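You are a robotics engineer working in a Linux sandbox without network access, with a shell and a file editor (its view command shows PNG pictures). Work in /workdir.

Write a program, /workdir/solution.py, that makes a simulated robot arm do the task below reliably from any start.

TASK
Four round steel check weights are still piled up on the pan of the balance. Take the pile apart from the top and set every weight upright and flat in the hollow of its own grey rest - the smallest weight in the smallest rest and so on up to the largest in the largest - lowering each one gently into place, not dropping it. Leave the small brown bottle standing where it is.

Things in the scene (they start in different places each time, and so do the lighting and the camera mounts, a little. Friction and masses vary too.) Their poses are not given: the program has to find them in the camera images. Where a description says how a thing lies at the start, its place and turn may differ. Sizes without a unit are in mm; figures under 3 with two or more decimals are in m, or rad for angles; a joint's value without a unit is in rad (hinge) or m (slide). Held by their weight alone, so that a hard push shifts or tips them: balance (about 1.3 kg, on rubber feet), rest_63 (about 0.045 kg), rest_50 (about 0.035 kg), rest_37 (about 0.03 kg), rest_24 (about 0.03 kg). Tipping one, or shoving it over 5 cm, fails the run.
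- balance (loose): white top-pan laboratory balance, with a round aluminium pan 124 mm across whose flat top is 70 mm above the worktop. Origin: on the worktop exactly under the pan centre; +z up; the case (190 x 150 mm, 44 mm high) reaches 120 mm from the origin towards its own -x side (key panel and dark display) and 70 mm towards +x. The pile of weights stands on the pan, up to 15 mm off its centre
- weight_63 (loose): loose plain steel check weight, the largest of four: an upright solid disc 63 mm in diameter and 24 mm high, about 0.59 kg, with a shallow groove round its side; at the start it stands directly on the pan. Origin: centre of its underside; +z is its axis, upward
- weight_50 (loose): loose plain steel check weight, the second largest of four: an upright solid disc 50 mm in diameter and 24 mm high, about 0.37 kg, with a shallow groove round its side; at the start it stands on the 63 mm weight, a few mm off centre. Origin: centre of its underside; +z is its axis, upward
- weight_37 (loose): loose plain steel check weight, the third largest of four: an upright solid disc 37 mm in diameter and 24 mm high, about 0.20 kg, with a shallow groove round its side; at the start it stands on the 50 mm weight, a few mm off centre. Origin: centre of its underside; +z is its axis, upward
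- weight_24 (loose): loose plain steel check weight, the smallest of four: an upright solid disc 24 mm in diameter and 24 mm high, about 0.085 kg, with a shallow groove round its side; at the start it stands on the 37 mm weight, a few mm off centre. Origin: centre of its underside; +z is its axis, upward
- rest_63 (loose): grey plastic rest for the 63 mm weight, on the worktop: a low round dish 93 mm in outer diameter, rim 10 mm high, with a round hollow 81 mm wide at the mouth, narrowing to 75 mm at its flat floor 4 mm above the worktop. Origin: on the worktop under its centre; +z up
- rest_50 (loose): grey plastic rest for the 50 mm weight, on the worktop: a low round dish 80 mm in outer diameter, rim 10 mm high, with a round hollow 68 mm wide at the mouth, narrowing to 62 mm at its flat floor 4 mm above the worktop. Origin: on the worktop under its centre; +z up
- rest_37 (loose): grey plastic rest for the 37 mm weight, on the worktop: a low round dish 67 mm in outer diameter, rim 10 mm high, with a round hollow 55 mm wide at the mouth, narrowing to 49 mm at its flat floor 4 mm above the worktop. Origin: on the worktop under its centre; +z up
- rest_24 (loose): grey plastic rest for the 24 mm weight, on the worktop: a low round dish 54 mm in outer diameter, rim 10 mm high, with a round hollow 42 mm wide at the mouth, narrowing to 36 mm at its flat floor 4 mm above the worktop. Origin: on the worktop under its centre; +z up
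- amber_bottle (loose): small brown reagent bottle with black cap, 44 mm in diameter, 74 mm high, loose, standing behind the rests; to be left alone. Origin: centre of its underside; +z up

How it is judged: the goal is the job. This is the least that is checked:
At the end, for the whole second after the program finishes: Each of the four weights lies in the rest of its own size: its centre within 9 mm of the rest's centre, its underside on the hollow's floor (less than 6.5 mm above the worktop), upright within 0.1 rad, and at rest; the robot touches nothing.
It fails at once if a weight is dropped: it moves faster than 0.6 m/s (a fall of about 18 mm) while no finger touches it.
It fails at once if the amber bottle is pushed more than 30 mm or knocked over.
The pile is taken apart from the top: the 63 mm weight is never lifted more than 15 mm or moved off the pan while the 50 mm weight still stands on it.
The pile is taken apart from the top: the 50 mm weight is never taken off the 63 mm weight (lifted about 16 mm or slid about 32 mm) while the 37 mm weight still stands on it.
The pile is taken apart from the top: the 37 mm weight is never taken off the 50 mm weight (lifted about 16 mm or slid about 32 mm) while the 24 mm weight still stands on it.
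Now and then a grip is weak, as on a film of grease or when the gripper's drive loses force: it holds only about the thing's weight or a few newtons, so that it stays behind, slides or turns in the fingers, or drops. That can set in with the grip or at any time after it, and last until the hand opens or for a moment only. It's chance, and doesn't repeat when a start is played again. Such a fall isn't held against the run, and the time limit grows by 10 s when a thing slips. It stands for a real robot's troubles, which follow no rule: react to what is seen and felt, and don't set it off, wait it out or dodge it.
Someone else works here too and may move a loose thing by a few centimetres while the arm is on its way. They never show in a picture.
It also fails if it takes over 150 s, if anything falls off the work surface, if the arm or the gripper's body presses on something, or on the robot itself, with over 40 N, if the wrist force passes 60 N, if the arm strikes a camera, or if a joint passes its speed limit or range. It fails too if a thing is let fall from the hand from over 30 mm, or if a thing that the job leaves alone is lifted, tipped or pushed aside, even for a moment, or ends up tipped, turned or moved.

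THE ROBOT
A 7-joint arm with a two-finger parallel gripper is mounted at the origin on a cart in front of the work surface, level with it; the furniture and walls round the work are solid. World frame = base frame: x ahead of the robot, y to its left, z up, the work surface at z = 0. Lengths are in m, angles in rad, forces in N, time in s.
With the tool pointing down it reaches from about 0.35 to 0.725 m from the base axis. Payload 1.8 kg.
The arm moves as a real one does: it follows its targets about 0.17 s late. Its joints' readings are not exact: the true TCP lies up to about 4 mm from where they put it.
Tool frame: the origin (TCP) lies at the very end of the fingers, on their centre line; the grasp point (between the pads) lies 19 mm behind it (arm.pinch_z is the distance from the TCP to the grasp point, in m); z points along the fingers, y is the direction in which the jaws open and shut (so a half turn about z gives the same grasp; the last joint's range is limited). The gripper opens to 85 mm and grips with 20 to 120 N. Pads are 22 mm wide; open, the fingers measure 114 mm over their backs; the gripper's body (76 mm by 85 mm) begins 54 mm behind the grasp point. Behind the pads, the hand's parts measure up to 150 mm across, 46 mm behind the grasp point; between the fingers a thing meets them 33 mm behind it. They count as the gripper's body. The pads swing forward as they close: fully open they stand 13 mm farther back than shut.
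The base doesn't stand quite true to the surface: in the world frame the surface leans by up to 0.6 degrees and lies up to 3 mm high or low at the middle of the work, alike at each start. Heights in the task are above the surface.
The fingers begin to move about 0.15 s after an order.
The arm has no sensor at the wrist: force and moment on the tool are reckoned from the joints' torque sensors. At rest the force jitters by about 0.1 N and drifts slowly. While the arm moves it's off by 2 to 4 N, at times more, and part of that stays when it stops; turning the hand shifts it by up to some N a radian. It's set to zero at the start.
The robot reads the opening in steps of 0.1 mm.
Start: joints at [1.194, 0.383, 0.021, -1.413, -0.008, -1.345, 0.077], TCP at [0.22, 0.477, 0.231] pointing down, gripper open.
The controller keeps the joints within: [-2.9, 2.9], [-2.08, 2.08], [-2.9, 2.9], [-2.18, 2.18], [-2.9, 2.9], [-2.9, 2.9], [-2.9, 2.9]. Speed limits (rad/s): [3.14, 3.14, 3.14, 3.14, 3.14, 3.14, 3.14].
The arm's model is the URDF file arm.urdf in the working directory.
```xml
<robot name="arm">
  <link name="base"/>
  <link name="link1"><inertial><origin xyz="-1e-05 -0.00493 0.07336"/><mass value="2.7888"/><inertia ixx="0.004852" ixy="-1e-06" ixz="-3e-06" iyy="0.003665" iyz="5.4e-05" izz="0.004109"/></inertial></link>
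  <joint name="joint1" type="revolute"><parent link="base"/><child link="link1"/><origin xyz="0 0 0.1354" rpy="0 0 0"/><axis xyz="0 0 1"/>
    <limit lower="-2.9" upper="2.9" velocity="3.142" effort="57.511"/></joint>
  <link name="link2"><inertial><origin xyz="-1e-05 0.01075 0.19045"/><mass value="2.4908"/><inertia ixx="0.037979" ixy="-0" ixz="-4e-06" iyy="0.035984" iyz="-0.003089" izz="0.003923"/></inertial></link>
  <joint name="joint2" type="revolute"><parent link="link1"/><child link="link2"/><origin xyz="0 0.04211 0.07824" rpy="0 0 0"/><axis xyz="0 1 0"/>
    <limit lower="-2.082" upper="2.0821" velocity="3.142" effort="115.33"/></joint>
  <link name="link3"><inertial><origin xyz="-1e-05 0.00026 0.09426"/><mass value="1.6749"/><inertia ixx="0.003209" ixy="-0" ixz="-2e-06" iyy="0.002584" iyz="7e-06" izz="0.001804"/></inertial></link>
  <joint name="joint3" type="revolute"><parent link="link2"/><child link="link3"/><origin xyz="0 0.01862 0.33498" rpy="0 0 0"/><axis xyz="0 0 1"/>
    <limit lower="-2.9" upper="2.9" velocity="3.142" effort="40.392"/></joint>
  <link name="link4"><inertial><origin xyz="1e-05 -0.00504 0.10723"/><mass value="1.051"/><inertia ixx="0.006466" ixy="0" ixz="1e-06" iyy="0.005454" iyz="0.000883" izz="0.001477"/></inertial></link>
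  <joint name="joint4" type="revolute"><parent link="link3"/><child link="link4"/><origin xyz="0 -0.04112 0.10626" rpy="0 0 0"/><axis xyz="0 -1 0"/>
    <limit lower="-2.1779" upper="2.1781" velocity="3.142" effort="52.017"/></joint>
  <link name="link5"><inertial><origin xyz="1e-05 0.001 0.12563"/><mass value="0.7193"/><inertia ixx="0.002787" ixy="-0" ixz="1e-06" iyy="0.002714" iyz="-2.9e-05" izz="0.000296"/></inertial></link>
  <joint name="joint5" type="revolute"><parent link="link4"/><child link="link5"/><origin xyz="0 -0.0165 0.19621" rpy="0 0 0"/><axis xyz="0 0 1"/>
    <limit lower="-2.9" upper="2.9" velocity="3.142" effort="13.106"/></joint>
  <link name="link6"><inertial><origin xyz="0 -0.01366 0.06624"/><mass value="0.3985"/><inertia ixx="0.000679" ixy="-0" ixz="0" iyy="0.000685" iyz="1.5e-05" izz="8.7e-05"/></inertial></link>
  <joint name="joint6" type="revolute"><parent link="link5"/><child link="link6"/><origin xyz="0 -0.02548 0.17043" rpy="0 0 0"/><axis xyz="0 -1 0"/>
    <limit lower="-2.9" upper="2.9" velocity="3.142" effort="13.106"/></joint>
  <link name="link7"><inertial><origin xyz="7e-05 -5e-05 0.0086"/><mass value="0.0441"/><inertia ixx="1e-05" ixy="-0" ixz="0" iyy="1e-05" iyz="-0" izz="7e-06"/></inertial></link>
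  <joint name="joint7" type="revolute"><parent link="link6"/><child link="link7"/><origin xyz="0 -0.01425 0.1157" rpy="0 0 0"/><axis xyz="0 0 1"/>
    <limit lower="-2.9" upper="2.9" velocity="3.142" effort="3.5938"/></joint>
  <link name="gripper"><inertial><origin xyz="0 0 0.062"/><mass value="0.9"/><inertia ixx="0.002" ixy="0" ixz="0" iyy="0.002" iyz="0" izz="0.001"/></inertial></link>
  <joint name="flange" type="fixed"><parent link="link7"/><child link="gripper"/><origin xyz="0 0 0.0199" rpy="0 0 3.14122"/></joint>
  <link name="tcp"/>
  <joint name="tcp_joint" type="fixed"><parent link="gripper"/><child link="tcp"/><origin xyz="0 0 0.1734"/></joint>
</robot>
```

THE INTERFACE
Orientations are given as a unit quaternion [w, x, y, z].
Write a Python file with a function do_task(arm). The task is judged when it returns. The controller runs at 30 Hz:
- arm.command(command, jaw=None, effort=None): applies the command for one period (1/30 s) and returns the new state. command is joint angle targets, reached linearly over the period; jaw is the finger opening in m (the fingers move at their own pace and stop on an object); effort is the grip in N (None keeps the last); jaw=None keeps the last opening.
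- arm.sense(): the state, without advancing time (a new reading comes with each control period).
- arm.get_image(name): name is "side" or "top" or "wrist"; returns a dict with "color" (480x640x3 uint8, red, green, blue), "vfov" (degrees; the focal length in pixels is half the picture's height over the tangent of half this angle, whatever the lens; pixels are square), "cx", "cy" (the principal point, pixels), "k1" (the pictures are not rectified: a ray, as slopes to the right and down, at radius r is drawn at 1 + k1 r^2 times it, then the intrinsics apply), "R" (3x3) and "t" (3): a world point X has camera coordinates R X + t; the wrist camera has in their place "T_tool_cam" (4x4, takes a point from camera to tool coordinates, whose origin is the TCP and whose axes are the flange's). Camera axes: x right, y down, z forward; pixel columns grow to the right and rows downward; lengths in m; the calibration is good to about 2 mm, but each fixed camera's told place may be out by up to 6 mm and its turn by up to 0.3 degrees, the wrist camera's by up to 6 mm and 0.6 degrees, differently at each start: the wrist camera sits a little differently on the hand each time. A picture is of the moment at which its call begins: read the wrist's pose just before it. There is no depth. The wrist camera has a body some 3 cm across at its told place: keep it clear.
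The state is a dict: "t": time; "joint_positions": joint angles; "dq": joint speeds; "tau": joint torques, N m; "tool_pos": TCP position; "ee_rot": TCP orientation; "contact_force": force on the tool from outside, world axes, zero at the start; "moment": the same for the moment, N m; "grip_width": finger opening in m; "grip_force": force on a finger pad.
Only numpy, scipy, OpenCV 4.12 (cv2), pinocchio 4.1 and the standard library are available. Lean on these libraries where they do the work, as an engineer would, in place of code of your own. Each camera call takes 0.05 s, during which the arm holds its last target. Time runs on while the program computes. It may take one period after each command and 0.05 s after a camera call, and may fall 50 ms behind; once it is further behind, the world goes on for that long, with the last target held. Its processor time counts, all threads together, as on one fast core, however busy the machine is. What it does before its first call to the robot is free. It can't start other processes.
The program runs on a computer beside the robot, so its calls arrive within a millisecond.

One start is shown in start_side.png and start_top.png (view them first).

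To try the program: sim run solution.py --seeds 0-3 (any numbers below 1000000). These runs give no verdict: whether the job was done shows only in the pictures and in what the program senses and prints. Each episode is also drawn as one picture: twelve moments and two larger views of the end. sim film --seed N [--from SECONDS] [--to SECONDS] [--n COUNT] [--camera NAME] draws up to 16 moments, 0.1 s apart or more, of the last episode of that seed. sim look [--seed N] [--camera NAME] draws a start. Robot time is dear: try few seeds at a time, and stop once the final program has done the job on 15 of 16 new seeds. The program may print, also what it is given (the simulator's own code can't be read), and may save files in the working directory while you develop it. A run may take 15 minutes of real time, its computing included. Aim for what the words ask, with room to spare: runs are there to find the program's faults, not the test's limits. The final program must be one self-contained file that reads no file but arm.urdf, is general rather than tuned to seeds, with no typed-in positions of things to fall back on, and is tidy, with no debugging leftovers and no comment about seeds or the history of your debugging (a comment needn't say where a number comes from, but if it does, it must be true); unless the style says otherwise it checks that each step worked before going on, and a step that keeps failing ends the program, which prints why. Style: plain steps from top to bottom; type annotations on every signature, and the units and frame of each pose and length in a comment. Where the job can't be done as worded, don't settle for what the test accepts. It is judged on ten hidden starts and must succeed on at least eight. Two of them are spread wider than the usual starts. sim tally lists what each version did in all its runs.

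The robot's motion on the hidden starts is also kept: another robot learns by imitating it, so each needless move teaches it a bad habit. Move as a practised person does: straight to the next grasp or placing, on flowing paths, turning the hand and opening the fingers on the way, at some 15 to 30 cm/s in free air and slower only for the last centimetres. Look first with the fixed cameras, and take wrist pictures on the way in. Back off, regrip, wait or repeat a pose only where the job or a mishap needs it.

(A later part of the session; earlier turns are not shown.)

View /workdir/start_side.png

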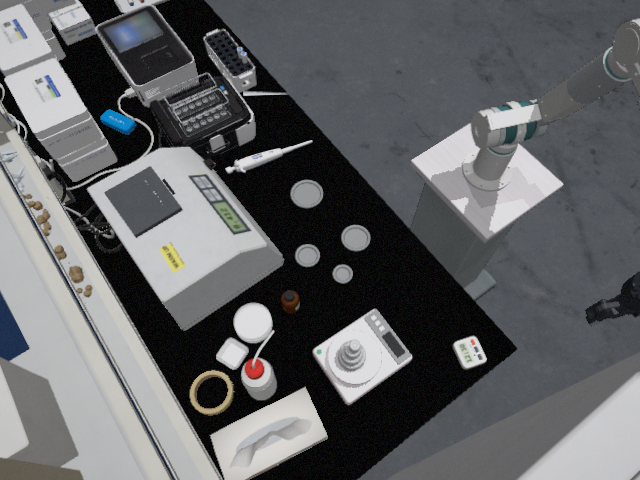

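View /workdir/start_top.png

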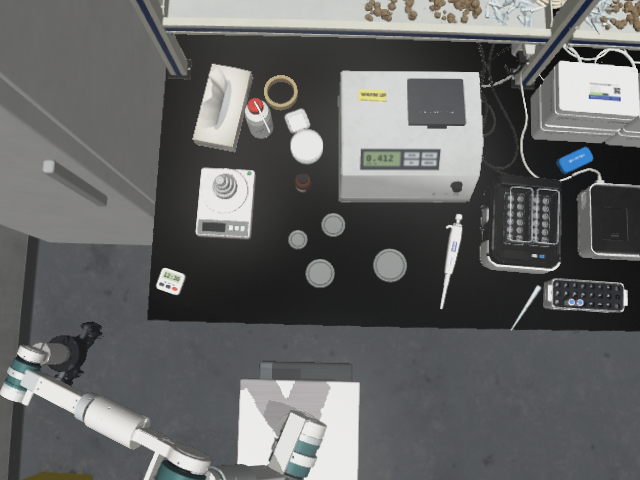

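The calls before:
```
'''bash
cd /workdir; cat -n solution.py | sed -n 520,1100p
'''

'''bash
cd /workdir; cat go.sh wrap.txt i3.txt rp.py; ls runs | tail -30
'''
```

```text
   520	    """Drives the arm along a sum of strokes, one control period per step."""
   521	
   522	    def __init__(self, arm: Any, model: Any, mount: Array) -> None:
   523	        self.arm, self.model, self.data = arm, model, model.createData()
   524	        self.mount = mount  # 4x4, m: wrist camera to tool coordinates
   525	        self.state = arm.sense()
   526	        self.joints = self.state["joint_positions"].copy()
   527	        tool = self.frame()
   528	        self.goal = np.r_[tool[:3, 3], np.arctan2(tool[1, 0], tool[0, 0]), 0.0]  # pose after all strokes
   529	        self.strokes: list[Stroke] = []
   530	        self.clock = 0.0  # s, the strokes' time
   531	        self.jaw = JAW_MAX  # m, the opening ordered
   532	        self.load = 0.0  # m, the width of what was last gripped
   533	
   534	    def frame(self) -> Array:
   535	        """Measured tool-to-world transform (4x4, m)."""
   536	        axes = Rotation.from_quat(np.roll(self.state["ee_rot"], -1)).as_matrix()
   537	        return pin.SE3(axes, self.state["tool_pos"]).homogeneous
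   538	
   539	    def left(self, lead: float = 0.0) -> Array:
   540	        """The change of pose still to be ordered, `lead` (s) from now."""
   541	        return sum((s.change * (1 - progress(self.clock + lead - s.start, s.duration, s.ramp))
   542	                    for s in self.strokes), np.zeros(5))
   543	
   544	    def add(self, change: Array, duration: float, delay: float = 0.0, ramp: float = RAMP) -> None:
   545	        """Add a stroke: a change of the pose or of its first entries."""
   546	        change = np.pad(change, (0, 5 - len(change)))
   547	        self.strokes.append(Stroke(change, self.clock + delay, duration, ramp))
   548	        self.goal = self.goal + change
   549	
   550	    def brake(self, duration: float) -> None:
   551	        """Drop all strokes and come to rest within `duration` (s)."""
   552	        coast = (self.left() - self.left(PERIOD)) / PERIOD * duration / 2
   553	        self.goal = self.goal - self.left() + coast
   554	        self.strokes = [Stroke(2 * coast, self.clock - duration, 2 * duration, duration)]
   555	
   556	    def halt(self) -> None:
   557	        """Stop at once, at the height where the hand is."""
   558	        self.brake(PERIOD)
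   559	        self.add(UP * (self.state["tool_pos"][2] - self.goal[2]), 2 * PERIOD)
   560	
   561	    def solve_joints(self, pose: Array) -> None:
   562	        """Move the joint targets to a nearby hand pose; at a joint's limit the position comes first."""
   563	        axes, tcp = tool_axes(pose[3], pose[4]), self.model.getFrameId("tcp")
   564	        used = [0, 1, 3, 4, 5, 6]  # the third joint stays put, and with it the elbow's plane
   565	        weights = np.array([1, 1, 1, 0.1, 0.1, 0.1])
   566	        low = np.maximum(self.model.lowerPositionLimit + 0.025, self.joints - 0.2)
   567	        high = np.minimum(self.model.upperPositionLimit - 0.025, self.joints + 0.2)
   568	        for _ in range(2):
   569	            jacobian = pin.computeFrameJacobian(self.model, self.data, self.joints, tcp, pin.LOCAL_WORLD_ALIGNED)
   570	            now = pin.updateFramePlacement(self.model, self.data, tcp)
   571	            error = np.r_[pose[:3] - now.translation, pin.log3(axes @ now.rotation.T)]
   572	            damped = np.vstack([weights[:, None] * jacobian[:, used], 0.005 * np.eye(6)])
   573	            bounds = (low - self.joints)[used], (high - self.joints)[used]
   574	            self.joints[used] += lsq_linear(damped, np.r_[weights * error, np.zeros(6)], bounds, method="bvls").x
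   575	
   576	    def step(self, lead: float = 0.0) -> None:
   577	        """Order the pose due at the end of this period, or `lead` (s) after that."""
   578	        self.clock += PERIOD + min(self.arm.sense()["t"] - self.state["t"], 0.06)
   579	        self.strokes = [s for s in self.strokes if s.start + s.duration > self.clock]
   580	        pose = self.goal - self.left(lead)
   581	        self.solve_joints(pose)
   582	        self.state = self.arm.command(self.joints.copy(), self.jaw, GRIP)
   583	
   584	    def wait(self, seconds: float) -> None:
   585	        end = self.clock + seconds
   586	        while self.clock < end:
   587	            self.step()
   588	
   589	    def finish(self) -> None:
   590	        while self.strokes:
   591	            self.step()
   592	
   593	    def to_world(self, points: Array) -> Array:
   594	        """Points (m) from the tool frame to the world frame."""
   595	        tool = self.frame()
   596	        return points @ tool[:3, :3].T + tool[:3, 3]
   597	
   598	    def look(self) -> View:
   599	        """A wrist picture with the hand's own parts masked."""
   600	        self.step(lead=0.025)  # half the camera's pause, so that the pause hardly jolts the arm
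   601	        view = View(self.arm.get_image("wrist"), self.frame() @ self.mount)
   602	        jaw = self.state["grip_width"]
   603	        tip = -pad_setback(jaw)
   604	        for side in (-1, 1):
   605	            finger = grid([-0.012, 0.012], [jaw / 2 - 0.001, jaw / 2 + 0.012], [tip, tip - 0.04])
   606	            links = grid([-0.02, 0.013], [jaw / 2 - 0.003, 0.08], [tip - 0.042, -0.09])
   607	            for part in (finger, links):
   608	                view.hide(self.to_world(part.reshape(-1, 3) * [1, side, 1]))
   609	        view.hide(self.to_world(grid([-0.04, 0.006], [-0.06, 0.06], [-0.073, -0.09]).reshape(-1, 3)))
   610	        return view
   611	
   612	
   613	def hand_points(jaw: float, load: float = 0.0) -> Array:
   614	    """The hand's lowest outer points (m, tool frame) at an opening, with a load of this radius (m)."""
   615	    tip = -pad_setback(jaw)
   616	    boxes = [(0.011, jaw / 2 + 0.008, tip), (0.011, jaw / 2 + 0.015, tip - 0.012),  # fingers
   617	             (0.02, jaw / 2 + 0.022, tip - 0.037), (0.02, 0.075, -0.06),  # links
   618	             (0.038, 0.043, -0.073), (0.038, 0.0, -0.073),  # body
   619	             (0.045, 0.045, -0.17), (0.055, 0.055, -0.3)]  # wrist
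   620	    parts = [grid([-x, 0, x], [-y, y], [z]).reshape(-1, 3) for x, y, z in boxes]
   621	    parts.append(grid([0.06, 0.1], [-0.003, 0.035], [-0.124]).reshape(-1, 3))  # the camera
   622	    if load:
   623	        parts.append(arc(load, tip + TIP_HEIGHT, 0.0, np.pi, 9, "in").points)
   624	    return np.vstack(parts)
   625	
   626	
   627	def lowest_heights(heights: Array, margin: float, points: Array, poses: Array) -> Array:
   628	    """For each hand pose, the lowest TCP height (m) that keeps `points` (m, tool frame) over the
   629	    height map with its things grown sideways by `margin` (m)."""
   630	    size = 2 * round(margin / CELL) + 1
   631	    grown = cv2.dilate(heights, cv2.getStructuringElement(cv2.MORPH_ELLIPSE, (size, size)))
   632	    offsets = points @ tool_axes(poses[:, 3], poses[:, 4]).transpose(0, 2, 1)
   633	    cells = to_cells(offsets[..., :2] + poses[:, None, :2])
   634	    return (grown[cells[..., 0], cells[..., 1]] - offsets[..., 2]).max(1)
   635	
   636	
   637	def crowding(heights: Array, points: Array, poses: Array) -> Array:
   638	    """Cost of each hand pose's nearness to things, in rad of hand turning worth spending on it."""
   639	    cost = 100.0 * (abs(poses[:, 3] - np.arctan2(poses[:, 1], poses[:, 0])) > 2.65)  # last joint's range
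   640	    for margin, price in ((0.004, 12.0), (0.012, 6.0), (0.02, 2.0), (0.028, 0.5)):
   641	        depth = lowest_heights(heights, margin, points, poses) + 0.004 - poses[:, 2]
   642	        cost += price * np.clip(depth / 0.02, 0, 1)
   643	    return cost
   644	
   645	
   646	def choose_yaw(heights: Array, points: Array, yaw: float, stops: list[Array]) -> float:
   647	    """Heading (rad) for the first of some TCP positions (m, world) to be visited in turn, starting
   648	    from `yaw`: room round the hand at each, for little turning."""
   649	    yaws = yaw + np.arange(-4.0, 4.01, 0.1)
   650	    cost = np.zeros(len(yaws))
   651	    for stop in reversed(stops):
   652	        poses = np.c_[np.tile(stop, (len(yaws), 1)), yaws, 0 * yaws]
   653	        cost = crowding(heights, points, poses) + (0.8 * abs(yaws[:, None] - yaws) + cost).min(1)
   654	    return float(yaws[np.argmin(cost + abs(yaws - yaw))])
   655	
   656	
   657	def travel(hand: Hand, heights: Array, points: Array, goal: Array, lift: float) -> None:
   658	    """Start one arc to the pose `goal`: up by at least `lift` (m), across over the things, down."""
   659	    start = hand.goal
   660	    across = (goal - start) * [1, 1, 0, 1, 1]
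   661	    duration = max(length(across[:2]) / SPEED, length(across[3:]) / TURN_SPEED) + RAMP + 0.05
   662	    times = np.arange(0, duration, PERIOD)
   663	    done = progress(times, duration, RAMP)
   664	
   665	    # The lowest allowed height (m) along the way; the ends are left and entered vertically.
   666	    sweep = length(across[:2]) + 0.06 * length(across[3:])  # m, of the hand's outer parts
   667	    floor = lowest_heights(heights, 0.016, points, start + done[:, None] * across) + 0.014
   668	    floor[done * sweep < 0.02] = np.maximum(floor[done * sweep < 0.02], start[2] + lift)
   669	    floor[np.minimum(done, 1 - done) * sweep < 0.003] = -1.0
   670	    top = max(floor.max(), start[2] + lift, goal[2])
   671	    top += 0.005 * (top > start[2])
   672	
   673	    # Set off sideways, and then downwards, as early as that allows.
   674	    rise, fall = top - start[2], top - goal[2]
   675	    rise_time, fall_time = rise / LIFT_SPEED + RAMP, fall / LIFT_SPEED + RAMP
   676	    for delay in np.arange(0, rise_time + 0.05, 0.05):
   677	        z = start[2] + rise * progress(times + delay, rise_time, RAMP)
   678	        if (z >= floor).all():
   679	            break
   680	    for wait in np.arange(max(rise_time - delay - 0.15, 0.0), max(duration, rise_time) + 0.05, 0.05):
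   681	        if (z - fall * progress(times - wait, fall_time, RAMP) >= floor).all():
   682	            break
   683	    hand.add(UP * rise, rise_time)
   684	    hand.add(across, duration, delay)
   685	    if fall > 0:
   686	        hand.add(-UP * fall, fall_time, delay + wait)
   687	
   688	
   689	# ---------------------------------------------------------------- the steps of the job
   690	
   691	
   692	def grasp_point(k: int, weight: Array) -> Array:
   693	    """TCP position (m, world) for holding weight k with its origin at `weight` (m, world)."""
   694	    return weight + UP * (TIP_HEIGHT - pad_setback(2 * RADII[k]))
   695	
   696	
   697	def opening(k: int) -> float:
   698	    """The opening (m) with which to reach for weight k."""
   699	    return min(2 * RADII[k] + 0.026, JAW_MAX)
   700	
   701	
   702	def hide_disc(view: View, origin: Array, radius: float, height: float) -> None:
   703	    """Mask an upright disc (m) that stands at `origin` (m, world)."""
   704	    ring = arc(radius, 0.0, 0.0, np.pi, 25, "in").points + origin
   705	    view.hide(np.vstack([ring, ring + UP * height]))
   706	
   707	
   708	def holds(hand: Hand) -> bool:
   709	    """Whether the fingers are as far apart as the load; bending, they read a few mm too little."""
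   710	    return -0.009 < hand.state["grip_width"] - hand.load < 0.004
   711	
   712	
   713	def approach(hand: Hand, head_for: Callable[[Array], None], aim: Callable[[View], Optional[Array]],
   714	             each_step: Callable[[], None]) -> bool:
   715	    """Steer the running arc by wrist pictures and flow on into the last HOVER of the way down.
   716	
   717	    `aim` gives the TCP position (m, world) at which to end, or None if the picture does not tell;
   718	    `head_for` plans an arc to above such a position. Returns whether the aim was found, with the
   719	    end of the descent still running.
   720	    """
   721	    last_look, deadline = -1.0, hand.clock + 12.0
   722	    sure, descending, looks_in_vain = False, False, 0
   723	    while not descending or hand.state["tool_pos"][2] - hand.goal[2] > 0.022:
   724	        distance = length(hand.goal[:2] - hand.state["tool_pos"][:2])
   725	        aloft = descending or hand.state["tool_pos"][2] > hand.goal[2] - 0.01
   726	        if distance < 0.05 and aloft and hand.clock - last_look > 0.2:
   727	            target, last_look = aim(hand.look()), hand.clock
   728	            sure = target is not None and length(target[:2] - hand.state["tool_pos"][:2]) < 0.025
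   729	            shift = np.zeros(3) if target is None else target + UP * HOVER * (not descending) - hand.goal[:3]
   730	            if descending and (target is None or length(shift[:2]) > 0.005):
   731	                target = hand.goal[:3] + shift
   732	                hand.brake(0.12)
   733	                head_for(target)
   734	                descending = False
   735	            elif length(shift[:2]) > 0.015:
   736	                head_for(target)
   737	            elif target is not None:
   738	                hand.add(shift, 0.3 + length(shift) / 0.1)
   739	            else:
   740	                looks_in_vain += not hand.strokes
   741	        hand.step()
   742	        each_step()
   743	        left = hand.left()
   744	        if sure and not descending and length(left[:2]) < 0.005 and abs(left[2]) < 0.015 and abs(left[3]) < 0.1:
   745	            hand.add(-UP * HOVER, 0.7)
   746	            descending = True
   747	        if looks_in_vain > 1 or hand.clock > deadline:
   748	            return False
   749	    return True
   750	
   751	
   752	def on_pile(scene: Scene, k: int) -> bool:
   753	    """Whether weight k is at the height at which it started."""
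   754	    return bool(abs(scene.weights[k][2] - PAN_TOP - HEIGHT * (3 - k)) < HEIGHT / 2)
   755	
   756	
   757	def note_weight(scene: Scene, k: int, position: Array) -> None:
   758	    """Note that weight k has shifted to `position` (m, world); if on the pile, so has all under it."""
   759	    shift = (position - scene.weights[k]) * [1, 1, 0]
   760	    if on_pile(scene, k):
   761	        for lower in range(k + 1, 4):
   762	            scene.weights[lower] = scene.weights[lower] + shift
   763	    scene.weights[k] = scene.weights[k] + shift
   764	
   765	
   766	def reach_for(hand: Hand, scene: Scene, k: int) -> bool:
   767	    """Bring the open fingers round weight k, which stands. Returns whether it is right side up."""
   768	    points, start_height = hand_points(opening(k)), hand.goal[2]
   769	    marks = [on_pile(scene, k)]
   770	    next_stop = grasp_point(k, scene.rests[k] + UP * REST_FLOOR)
   771	
   772	    def head_for(target: Array) -> None:
   773	        yaw = choose_yaw(height_map(scene, k), points, hand.goal[3], [target, next_stop])
   774	        travel(hand, height_map(scene, None), points, np.r_[target + UP * HOVER, yaw, 0.0], 0.0)
   775	
   776	    def aim(view: View) -> Optional[Array]:
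   777	        fit = locate(view, WEIGHT_SHAPES[k], scene.weights[k], 0.06 if on_pile(scene, k) else 0.02)
< truncated lines 259-322 >
...       hand.wait(0.3)
   842	        raise Mishap(f"the grip on {NAMES[k]} went weak before it was lifted")
   843	    if not holds(hand):
   844	        raise Mishap(f"{NAMES[k]} slipped from the fingers")
   845	
   846	
   847	def carry(hand: Hand, scene: Scene, k: int) -> None:
   848	    """Carry weight k to just over the floor of its rest."""
   849	    radius, start = RADII[k], hand.state["tool_pos"].copy()
   850	    as_gripped = np.array([0.0, 0.0, TIP_HEIGHT - pad_setback(2 * radius)])  # m, tool frame
   851	    held = as_gripped.copy()  # m, tool frame: the weight's origin as last seen
   852	
   853	    def over_rest() -> Array:
   854	        return scene.rests[k] + UP * (REST_FLOOR + 0.004) - tool_axes(hand.goal[3], 0.0) @ held
   855	
   856	    def head_for(target: Array, lift: float = 0.0) -> None:
   857	        heights = height_map(scene, k)
   858	        yaw = choose_yaw(heights, hand_points(2 * radius + RELEASE), hand.goal[3], [target])
   859	        travel(hand, heights, hand_points(2 * radius, radius), np.r_[target + UP * HOVER, yaw, 0.0], lift)
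   860	
   861	    def aim(view: View, span: float = 0.06) -> Optional[Array]:
   862	        weight = locate(view, WEIGHT_SHAPES[k], hand.to_world(held), 0.008, 0.003)
   863	        if weight.quality > 0.6:
   864	            held[:] = (weight.position - hand.state["tool_pos"]) @ hand.frame()[:3, :3]
   865	        hide_disc(view, hand.to_world(held), radius + 0.0015, HEIGHT)
   866	        for other in set(range(4)) - {k}:
   867	            hide_disc(view, scene.rests[other], RADII[other] + REST_MARGIN + 0.005, REST_RIM)
   868	        rest = locate(view, REST_SHAPES[k], scene.rests[k], span)
   869	        if rest.quality < 0.7 or rest.seen < 0.3:
   870	            return None
   871	        scene.rests[k] = rest.position * [1, 1, 0]
   872	        return over_rest()
   873	
   874	    head_for(over_rest(), lift=0.018)
   875	    for _ in range(TRIES):
   876	        if approach(hand, head_for, aim, partial(check_grip, hand, k, start)):
   877	            return
   878	        hand.add(UP * (0.15 - hand.goal[2]), 1.0)  # from higher up the weight hides less
   879	        hand.finish()
   880	        aim(hand.look(), 0.12)
   881	        head_for(over_rest())
   882	    raise GiveUp(f"the rest for {NAMES[k]} is not to be found")
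   883	
   884	
   885	def lower_to_touch(hand: Hand, depth: float) -> bool:
   886	    """Let a running descent end in a creep of up to `depth` (m). Returns whether it met something."""
   887	    forces, heights, creeping = [hand.state["contact_force"][2]], [hand.state["tool_pos"][2]], False
   888	    while hand.strokes or not creeping:
   889	        if not creeping and hand.left()[2] > -0.003:
   890	            hand.add(-UP * depth, depth / CREEP + 0.15, ramp=0.15)
   891	            creeping = True
   892	        hand.step()
   893	        forces.append(hand.state["contact_force"][2])
   894	        heights.append(hand.state["tool_pos"][2])
   895	        push, stalled = forces[-1] - np.median(forces[-10:]), heights[-2] - heights[-1] < 0.0003
   896	        if push > (3.5 if stalled else 10.0):
   897	            hand.halt()
   898	            return True
   899	    return False
   900	
   901	
   902	def set_down(hand: Hand) -> None:
   903	    """Lower the load until it touches, and let go."""
   904	    lower_to_touch(hand, 0.016)
   905	    hand.jaw, end = hand.load + RELEASE, hand.clock + 1.0
   906	    while hand.state["grip_width"] < hand.load + 0.004 and hand.clock < end:
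   907	        hand.step()
   908	
   909	
   910	def is_seated(hand: Hand, scene: Scene, k: int) -> bool:
   911	    """Whether weight k, between the open fingers, is seen to stand on the floor of its rest."""
   912	    view = hand.look()
   913	    weight = locate(view, WEIGHT_SHAPES[k], scene.rests[k] + UP * REST_FLOOR, 0.015)
   914	    hide_disc(view, weight.position, RADII[k] + 0.0015, HEIGHT)
   915	    rest = locate(view, REST_SHAPES[k], scene.rests[k], 0.015)
   916	    if rest.quality > 0.5:
   917	        scene.rests[k] = rest.position * [1, 1, 0]
   918	    off_centre = length((weight.position - scene.rests[k])[:2])
   919	    if weight.quality < 0.5 or off_centre > 0.0055:
   920	        return False
   921	    print(f"At {hand.state['t']:.1f} s {NAMES[k]} stands in its rest, {1000 * off_centre:.1f} mm off centre.")
   922	    return True
   923	
   924	
   925	# ---------------------------------------------------------------- when a weight has fallen
   926	
   927	
   928	def tiles(view: View, support: Array, low: float, high: float) -> list[tuple[View, Array]]:
   929	    """Middles (m, world) of the map's tiles in which the picture shows something bright over a
   930	    `support` (height map) between `low` and `high` (m), each with the picture as masked by now."""
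   931	    level = cv2.dilate(np.uint8((support > low - 0.001) & (support < high + 0.001)), np.ones((5, 5)))
   932	    bright = cv2.erode(view.from_above(not_worktop(view, 20) * view.free, low + HEIGHT), np.ones((3, 3)))
   933	    cells, masked = np.argwhere(level & bright & within_reach(0.0)), deepcopy(view)
   934	    return [(masked, cell_position((tile + 0.5) * TILE) + UP * low) for tile in np.unique(cells // TILE, axis=0)]
   935	
   936	
   937	def scan(view: View, scene: Scene, k: int, spot: Array) -> list[Fit]:
   938	    """Places in a wrist picture where weight k may stand or lie, the likeliest first. The search
   939	    spreads out from `spot` (m, world)."""
   940	    support, places = height_map(scene, k), []
   941	    for placed in range(k):
   942	        hide_disc(view, scene.rests[placed], RADII[placed] + 0.004, REST_FLOOR + HEIGHT)
   943	
   944	    # Go through the levels from the top down; each thing masks what lies below its top.
   945	    if k < 3:
   946	        pile_top = scene.weights[k + 1][2] + HEIGHT
   947	        places += tiles(view, support, pile_top, pile_top)
   948	    for lower in range(k + 1, 4):
   949	        hide_disc(view, scene.weights[lower], RADII[lower] + 0.003, HEIGHT)
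   950	    places += tiles(view, support, PAN_TOP, PAN_TOP)
   951	    hide_disc(view, scene.balance + UP * CASE_TOP, PAN_RADIUS, PAN_TOP - CASE_TOP)
   952	    view.hide(np.c_[on_balance(scene, np.minimum(CASE, [KEY_PANEL, 1.0])), np.full(4, CASE_TOP)])
   953	    places += tiles(view, support, CASE_TOP, CASE_TOP)
   954	    view.hide(np.vstack([np.c_[on_balance(scene, CASE), np.full(4, z)] for z in (0.0, CASE_TOP)]))
   955	    places += tiles(view, support, 0.0, REST_RIM)
   956	
   957	    fits, span = [], 0.55 * TILE * CELL
   958	    for i in np.argsort([length((guess - spot)[:2]) for _, guess in places]):
   959	        masked, guess = places[i]
   960	        for fit in (locate(masked, WEIGHT_SHAPES[k], guess, span), locate_lying(masked, k, guess, span, 0.2)):
   961	            x, y = to_cells(fit.position[:2])
   962	            below = support[max(x - 2, 0):x + 3, max(y - 2, 0):y + 3]
   963	            if fit.score() > 0.45 and abs(below - guess[2]).min() < REST_RIM + 0.001:
   964	                in_rest = guess[2] == 0 and 0 < support[x, y] < REST_RIM + 0.001
   965	                fits.append(fit._replace(position=np.r_[fit.position[:2], guess[2] + in_rest * REST_FLOOR]))
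   966	        if any(fit.score() > 0.8 for fit in fits):
   967	            break
   968	    fits.sort(key=Fit.score, reverse=True)
   969	    return [fit for i, fit in enumerate(fits)
   970	            if all(length((fit.position - other.position)[:2]) > 0.02 for other in fits[:i])]
   971	
   972	
   973	def look_from_above(hand: Hand, scene: Scene, k: int, spot: Array, height: float) -> View:
   974	    """A wrist picture with the camera nearly over `spot` (m, world) and the TCP at `height` (m)."""
   975	    heights, points = height_map(scene, None), hand_points(hand.jaw)
   976	    xy = spot[:2] - turn(hand.goal[3]) @ (0.7 * hand.mount[:2, 3] * [1, -1])
   977	    xy *= np.clip(length(xy), REACH[0] + 0.03, REACH[1] - 0.03) / length(xy)
   978	    pose = np.r_[xy, height, hand.goal[3], 0.0]
   979	    pose[2] = max(height, lowest_heights(heights, 0.016, points, pose[None])[0] + 0.015)
   980	    travel(hand, heights, points, pose, 0.02 * (hand.goal[2] < pose[2]))
   981	    hand.finish()
   982	    hand.wait(0.2)
   983	    return hand.look()
   984	
   985	
   986	def search(hand: Hand, scene: Scene, k: int) -> Fit:
   987	    """Find weight k after a mishap: where it last stood, or else from above where it fell."""
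   988	    fell_at = hand.state["tool_pos"]
   989	    hand.brake(0.25)
   990	    hand.jaw = opening(k)
   991	    hand.wait(0.5)
   992	    view = hand.look()
   993	    for place in (scene.weights[k], scene.rests[k] + UP * REST_FLOOR):
   994	        fit = locate(view, WEIGHT_SHAPES[k], place, 0.02)
   995	        if fit.score() > 0.72:
   996	            return fit
   997	    for spot in (fell_at, scene.weights[k], *scene.rests):
   998	        view = look_from_above(hand, scene, k, spot, 0.18)
   999	        for hint in scan(view, scene, k, spot)[:2]:
  1000	            if hint.heading is None and hint.score() > 0.8:
  1001	                return hint
  1002	            view = look_from_above(hand, scene, k, hint.position, hint.position[2] + 0.11)
  1003	            fit = max(locate(view, WEIGHT_SHAPES[k], hint.position, 0.02, 0.003),
  1004	                      locate_lying(view, k, hint.position, 0.02, 0.06), key=Fit.score)
  1005	            if fit.score() > 0.6:
  1006	                return fit
  1007	    raise GiveUp(f"{NAMES[k]} is not to be found")
  1008	
  1009	
  1010	def pose_round(centre: Array, width: float, yaw: float, pitch: float, past: float) -> Array:
  1011	    """Hand pose with the fingertips, `width` (m) apart, `past` (m) beyond `centre` (m, world)."""
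  1012	    return np.r_[centre + tool_axes(yaw, pitch)[:, 2] * (past - pad_setback(width)), yaw, pitch]
  1013	
  1014	
  1015	def reach_for_lying(hand: Hand, scene: Scene, k: int, yaw: float, width: float) -> None:
  1016	    """Bring the open fingers down, at heading `yaw` (rad), round a `width` (m) of the lying weight k."""
  1017	    pose = pose_round(scene.weights[k] + UP * RADII[k], width, yaw, 0.0, 0.004)
  1018	    clearance = RADII[k] + 0.02  # m
  1019	    travel(hand, height_map(scene, k), hand_points(opening(k)), pose + np.r_[UP * clearance, 0, 0],
  1020	           max(pose[2] + clearance - hand.goal[2], 0.0))
  1021	    hand.finish()
  1022	    hand.jaw = width + RELEASE
  1023	    hand.add(-UP * clearance, 1.0)
  1024	    settle_round(hand, k)
  1025	
  1026	
  1027	def grip_lying(hand: Hand, scene: Scene, k: int, heading: float) -> bool:
  1028	    """Grip weight k, lying along `heading` (rad), by its flanks or, for want of room, by its ends.
  1029	    Returns whether it is held by the ends."""
  1030	    heights, choices = height_map(scene, k), []
  1031	    for quarters in range(-4, 5):
  1032	        by_ends, yaw = quarters % 2 == 1, heading + quarters * np.pi / 2
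  1033	        width = HEIGHT if by_ends else 2 * RADII[k]
  1034	        pose = pose_round(scene.weights[k] + UP * RADII[k], width, yaw, 0.0, 0.004)
  1035	        cost = crowding(heights, hand_points(width + RELEASE), pose[None])[0] + abs(yaw - hand.goal[3]) + 4 * by_ends
  1036	        choices.append((cost, yaw, width, by_ends))
  1037	    _, yaw, width, by_ends = min(choices)
  1038	    reach_for_lying(hand, scene, k, yaw, width)
  1039	    grip(hand, k, width)
  1040	    return by_ends
  1041	
  1042	
  1043	def clear_spot(hand: Hand, scene: Scene, k: int) -> tuple[Array, float]:
  1044	    """A point on the bare worktop (m, world) and a heading (rad) with room to lean the hand."""
  1045	    heights, size = height_map(scene, k), 2 * round((RADII[k] + 0.02) / CELL) + 1
  1046	    bare = cv2.erode(np.uint8(heights == 0), np.ones((size, size)))
  1047	    bare &= cv2.erode(np.uint8(heights >= 0), np.ones((41, 41)))  # well away from the worktop's edge
  1048	    spots = [cell_position(5 * cell) for cell in np.argwhere(bare[::5, ::5])]
  1049	    swings = np.outer([-1, 1], np.linspace(0.9, 2.1, 5)).ravel()  # rad, from straight away from the base
  1050	    poses = np.array([np.r_[spot + UP * 0.012, np.arctan2(spot[1], spot[0]) + swing, 0.0]
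  1051	                      for spot in spots if 0.4 < length(spot) < 0.68 for swing in swings])
  1052	    if not len(poses):
  1053	        raise GiveUp(f"there is no room to stand {NAMES[k]} up")
  1054	    cost = 5 * np.linalg.norm(poses[:, :2] - hand.goal[:2], axis=1) + 0.5 * abs(poses[:, 3] - hand.goal[3])
  1055	    for pitch in (0.0, *LEANS):
  1056	        wrists = poses[:, :3] - WRIST_TO_TCP * tool_axes(poses[:, 3], pitch)[:, :, 2]
  1057	        stretch = np.linalg.norm(wrists - SHOULDER, axis=1)
  1058	        cost += 100 * ((stretch < STRETCH[0]) | (stretch > STRETCH[1]))
  1059	        cost += crowding(heights, hand_points(opening(k)), poses + [0, 0, 0, 0, pitch])
  1060	    return poses[cost.argmin(), :3] * [1, 1, 0], float(poses[cost.argmin(), 3])
  1061	
  1062	
  1063	def quarter_turn(hand: Hand, k: int, spot: Array, lying: bool, forwards: bool) -> None:
  1064	    """Tip weight k, at `spot` (m, world) between the open fingers, by a right angle: grip it with
  1065	    the hand leaning one way and set it down leaning the other. `forwards` raises the camera's side."""
  1066	    before, after = (RADII[k], HEIGHT / 2) if lying else (HEIGHT / 2, RADII[k])  # m, of its centre
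  1067	    first, second = LEANS if forwards else LEANS[::-1]
  1068	    yaw, aloft = hand.goal[3], np.hypot(before, after) + 0.01
  1069	
  1070	    def swing(height: float, pitch: float) -> None:
  1071	        goal = pose_round(spot + UP * height, 2 * RADII[k], yaw, pitch, 0.002)
  1072	        hand.add(goal - hand.goal, abs(pitch - hand.goal[4]) / LEAN_SPEED + RAMP)
  1073	
  1074	    hand.jaw = opening(k)
  1075	    swing(before + 0.008, first)
  1076	    hand.finish()
  1077	    hand.wait(0.2)
  1078	    if lower_to_touch(hand, 0.008):
  1079	        hand.add(UP * 0.002, 0.2)
  1080	    grip(hand, k, 2 * RADII[k])
  1081	    start = hand.state["tool_pos"]
  1082	    hand.add(UP * (aloft - before), 0.6)
  1083	    hand.wait(0.25)
  1084	    swing(aloft, second)
  1085	    while hand.strokes:
  1086	        hand.step()
  1087	        check_grip(hand, k, start)
  1088	    hand.add(UP * (after + 0.006 - aloft), 0.6)
  1089	    set_down(hand)
  1090	
  1091	
  1092	def stand_up(hand: Hand, scene: Scene, k: int, heading: Optional[float]) -> None:
  1093	    """Take weight k to a clear spot and stand it right side up. It lies along `heading` (rad), or
  1094	    else it stands upside down between the open fingers."""
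  1095	    lying, by_ends = heading is not None, False
  1096	    if lying:
  1097	        by_ends = grip_lying(hand, scene, k, heading)
  1098	    else:
  1099	        grip(hand, k, 2 * RADII[k])
  1100
```

```text
#!/bin/bash
# go.sh verbose seeds...
v=$1; shift
(cat solution.py; echo "VERB=$v"; cat wrap.txt; [ -n "$EXTRA" ] && cat $EXTRA) > dev.py
for s in "$@"; do sim run dev.py --seeds $s-$s | grep -v '^1 run'; mv runs/tmp.pkl runs/$s$TAG.pkl; done

import pickle as _p, time as _t, traceback as _tb
_main=do_task
class _Arm:
    def __init__(s,a): s.a=a; s.log=[]; s.im=[]; s.pinch_z=a.pinch_z
    def sense(s): return s.a.sense()
    def command(s,q,jaw=None,effort=None):
        r=s.a.command(q,jaw,effort); s.log.append((np.array(q),jaw,r)); return r
    def get_image(s,n):
        st=s.a.sense(); r=s.a.get_image(n); s.im.append((n,st,r)); return r
_ev=[]
def LOG(tag,k,fit,view):
    t=_A.log[-1][2]['t'] if _A.log else 0
    _ev.append((tag,k,t,tuple(fit),len(_A.im)-1))
    if VERB or tag not in('weight','held','rest','placedrest','touch','glance'): print(f"{t:6.2f} {tag} {k} {np.round(fit[0]*1e3,1)} {fit[1]:.2f} tcp {np.round(_A.log[-1][2]['tool_pos']*1e3) if _A.log else ''}")
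def do_task(arm):
    global _A
    _A=_Arm(arm)
    try: _main(_A)
    except Exception: print(_tb.format_exc())
    for n in('top','side'): _A.get_image(n)
    for n,st,r in _A.im: r['color']=cv2.imencode('.jpg',r['color'],[1,98])[1]
    _p.dump(dict(log=_A.log,im=_A.im,ev=_ev),open(f'runs/tmp.pkl','wb'))

_loc=locate
def locate(view,shape,guess,span,z_slack=.002):
    f=_loc(view,shape,guess,span,z_slack)
    if _A.log and _A.log[-1][2]['t']>T0: print(f"{_A.log[-1][2]['t']:.2f}",getattr(shape,'func',shape).__name__,np.round(f.position*1e3,1),round(f.quality,2),round(f.seen,2))
    return f
_cy=choose_yaw
def choose_yaw(h,p,yaw,stops):
    y=_cy(h,p,yaw,stops); print('yaw',round(y,2),stops[0].round(3),crowding(h,p,np.r_[stops[0],y,0][None]).round(2)); return y
T0=21
from solution import *
import pickle,sys,time
np.set_printoptions(precision=1,suppress=True,linewidth=220)
class A:
    def __init__(s,im): s.im=im
    def get_image(s,n): return s.im[2]
    def sense(s): return s.im[1]
def load(seed):
    R=pickle.load(open(f'runs/{seed}.pkl','rb'))
    for n,st,r in R['im']:
        if r['color'].ndim<3: r['color']=cv2.imdecode(r['color'],1)
    m=calibrate_wrist_camera(A(R['im'][0]))
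    def look(i):
        h=Hand(A(R['im'][i]),MODEL,m); h.step=lambda lead:None; return h,h.look()
    return R,look
MODEL=pin.buildModelFromUrdf('arm.urdf')
if __name__=='__main__':
  for seed in sys.argv[1:]:
    R,look=load(seed)
    for tag,k,t,fit,i in R['ev']:
        if tag=='weight':
            h,v=look(i); g=fit[0].copy(); g[2]=.069+.024*(3-k); t0=time.time(); f=locate(v,weight_outline,k,g,.06,.003); t0=time.time()-t0
            alt=[locate(v,weight_outline,k,f.position+[x,y,0],.007) for x in np.arange(-4,5)*.012 for y in np.arange(-4,5)*.012]
            alt=max(a.quality*a.seen for a in alt if length(a.position-f.position)>.004)
            print(seed,'W',k,round(t,2),(f.position-g*UP)*1e3,f'q {f.quality:.2f} seen {f.seen:.2f} false {alt:.2f} d {length(h.state["tool_pos"][:2]-f.position[:2])*1e3:.0f} {t0*1e3:.0f}ms')
        if tag=='rest':
            h,v=look(i); held=np.array([0,0,TIP_HEIGHT-pad_setback(2*RADII[k])]); w=locate(v,weight_outline,k,h.to_world(held),.008,.005); hide_disc(v,w.position,RADII[k]+.0015,HEIGHT)
            f=locate(v,rest_outline,k,fit[0]*[1,1,0],.03,.003)
            print(seed,'   R',k,round(t,2),((w.position-h.state['tool_pos'])@h.frame()[:3,:3]-held)*1e3,f'{w.quality:.2f} {w.seen:.2f}',f.position*1e3,f'q {f.quality:.2f} seen {f.seen:.2f}')
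0.pkl
1.pkl
10.pkl
1001.pkl
11.pkl
20.pkl
21.pkl
22.pkl
22i.pkl
23.pkl
23i.pkl
24.pkl
24i.pkl
24j.pkl
25.pkl
25i.pkl
5.pkl
```

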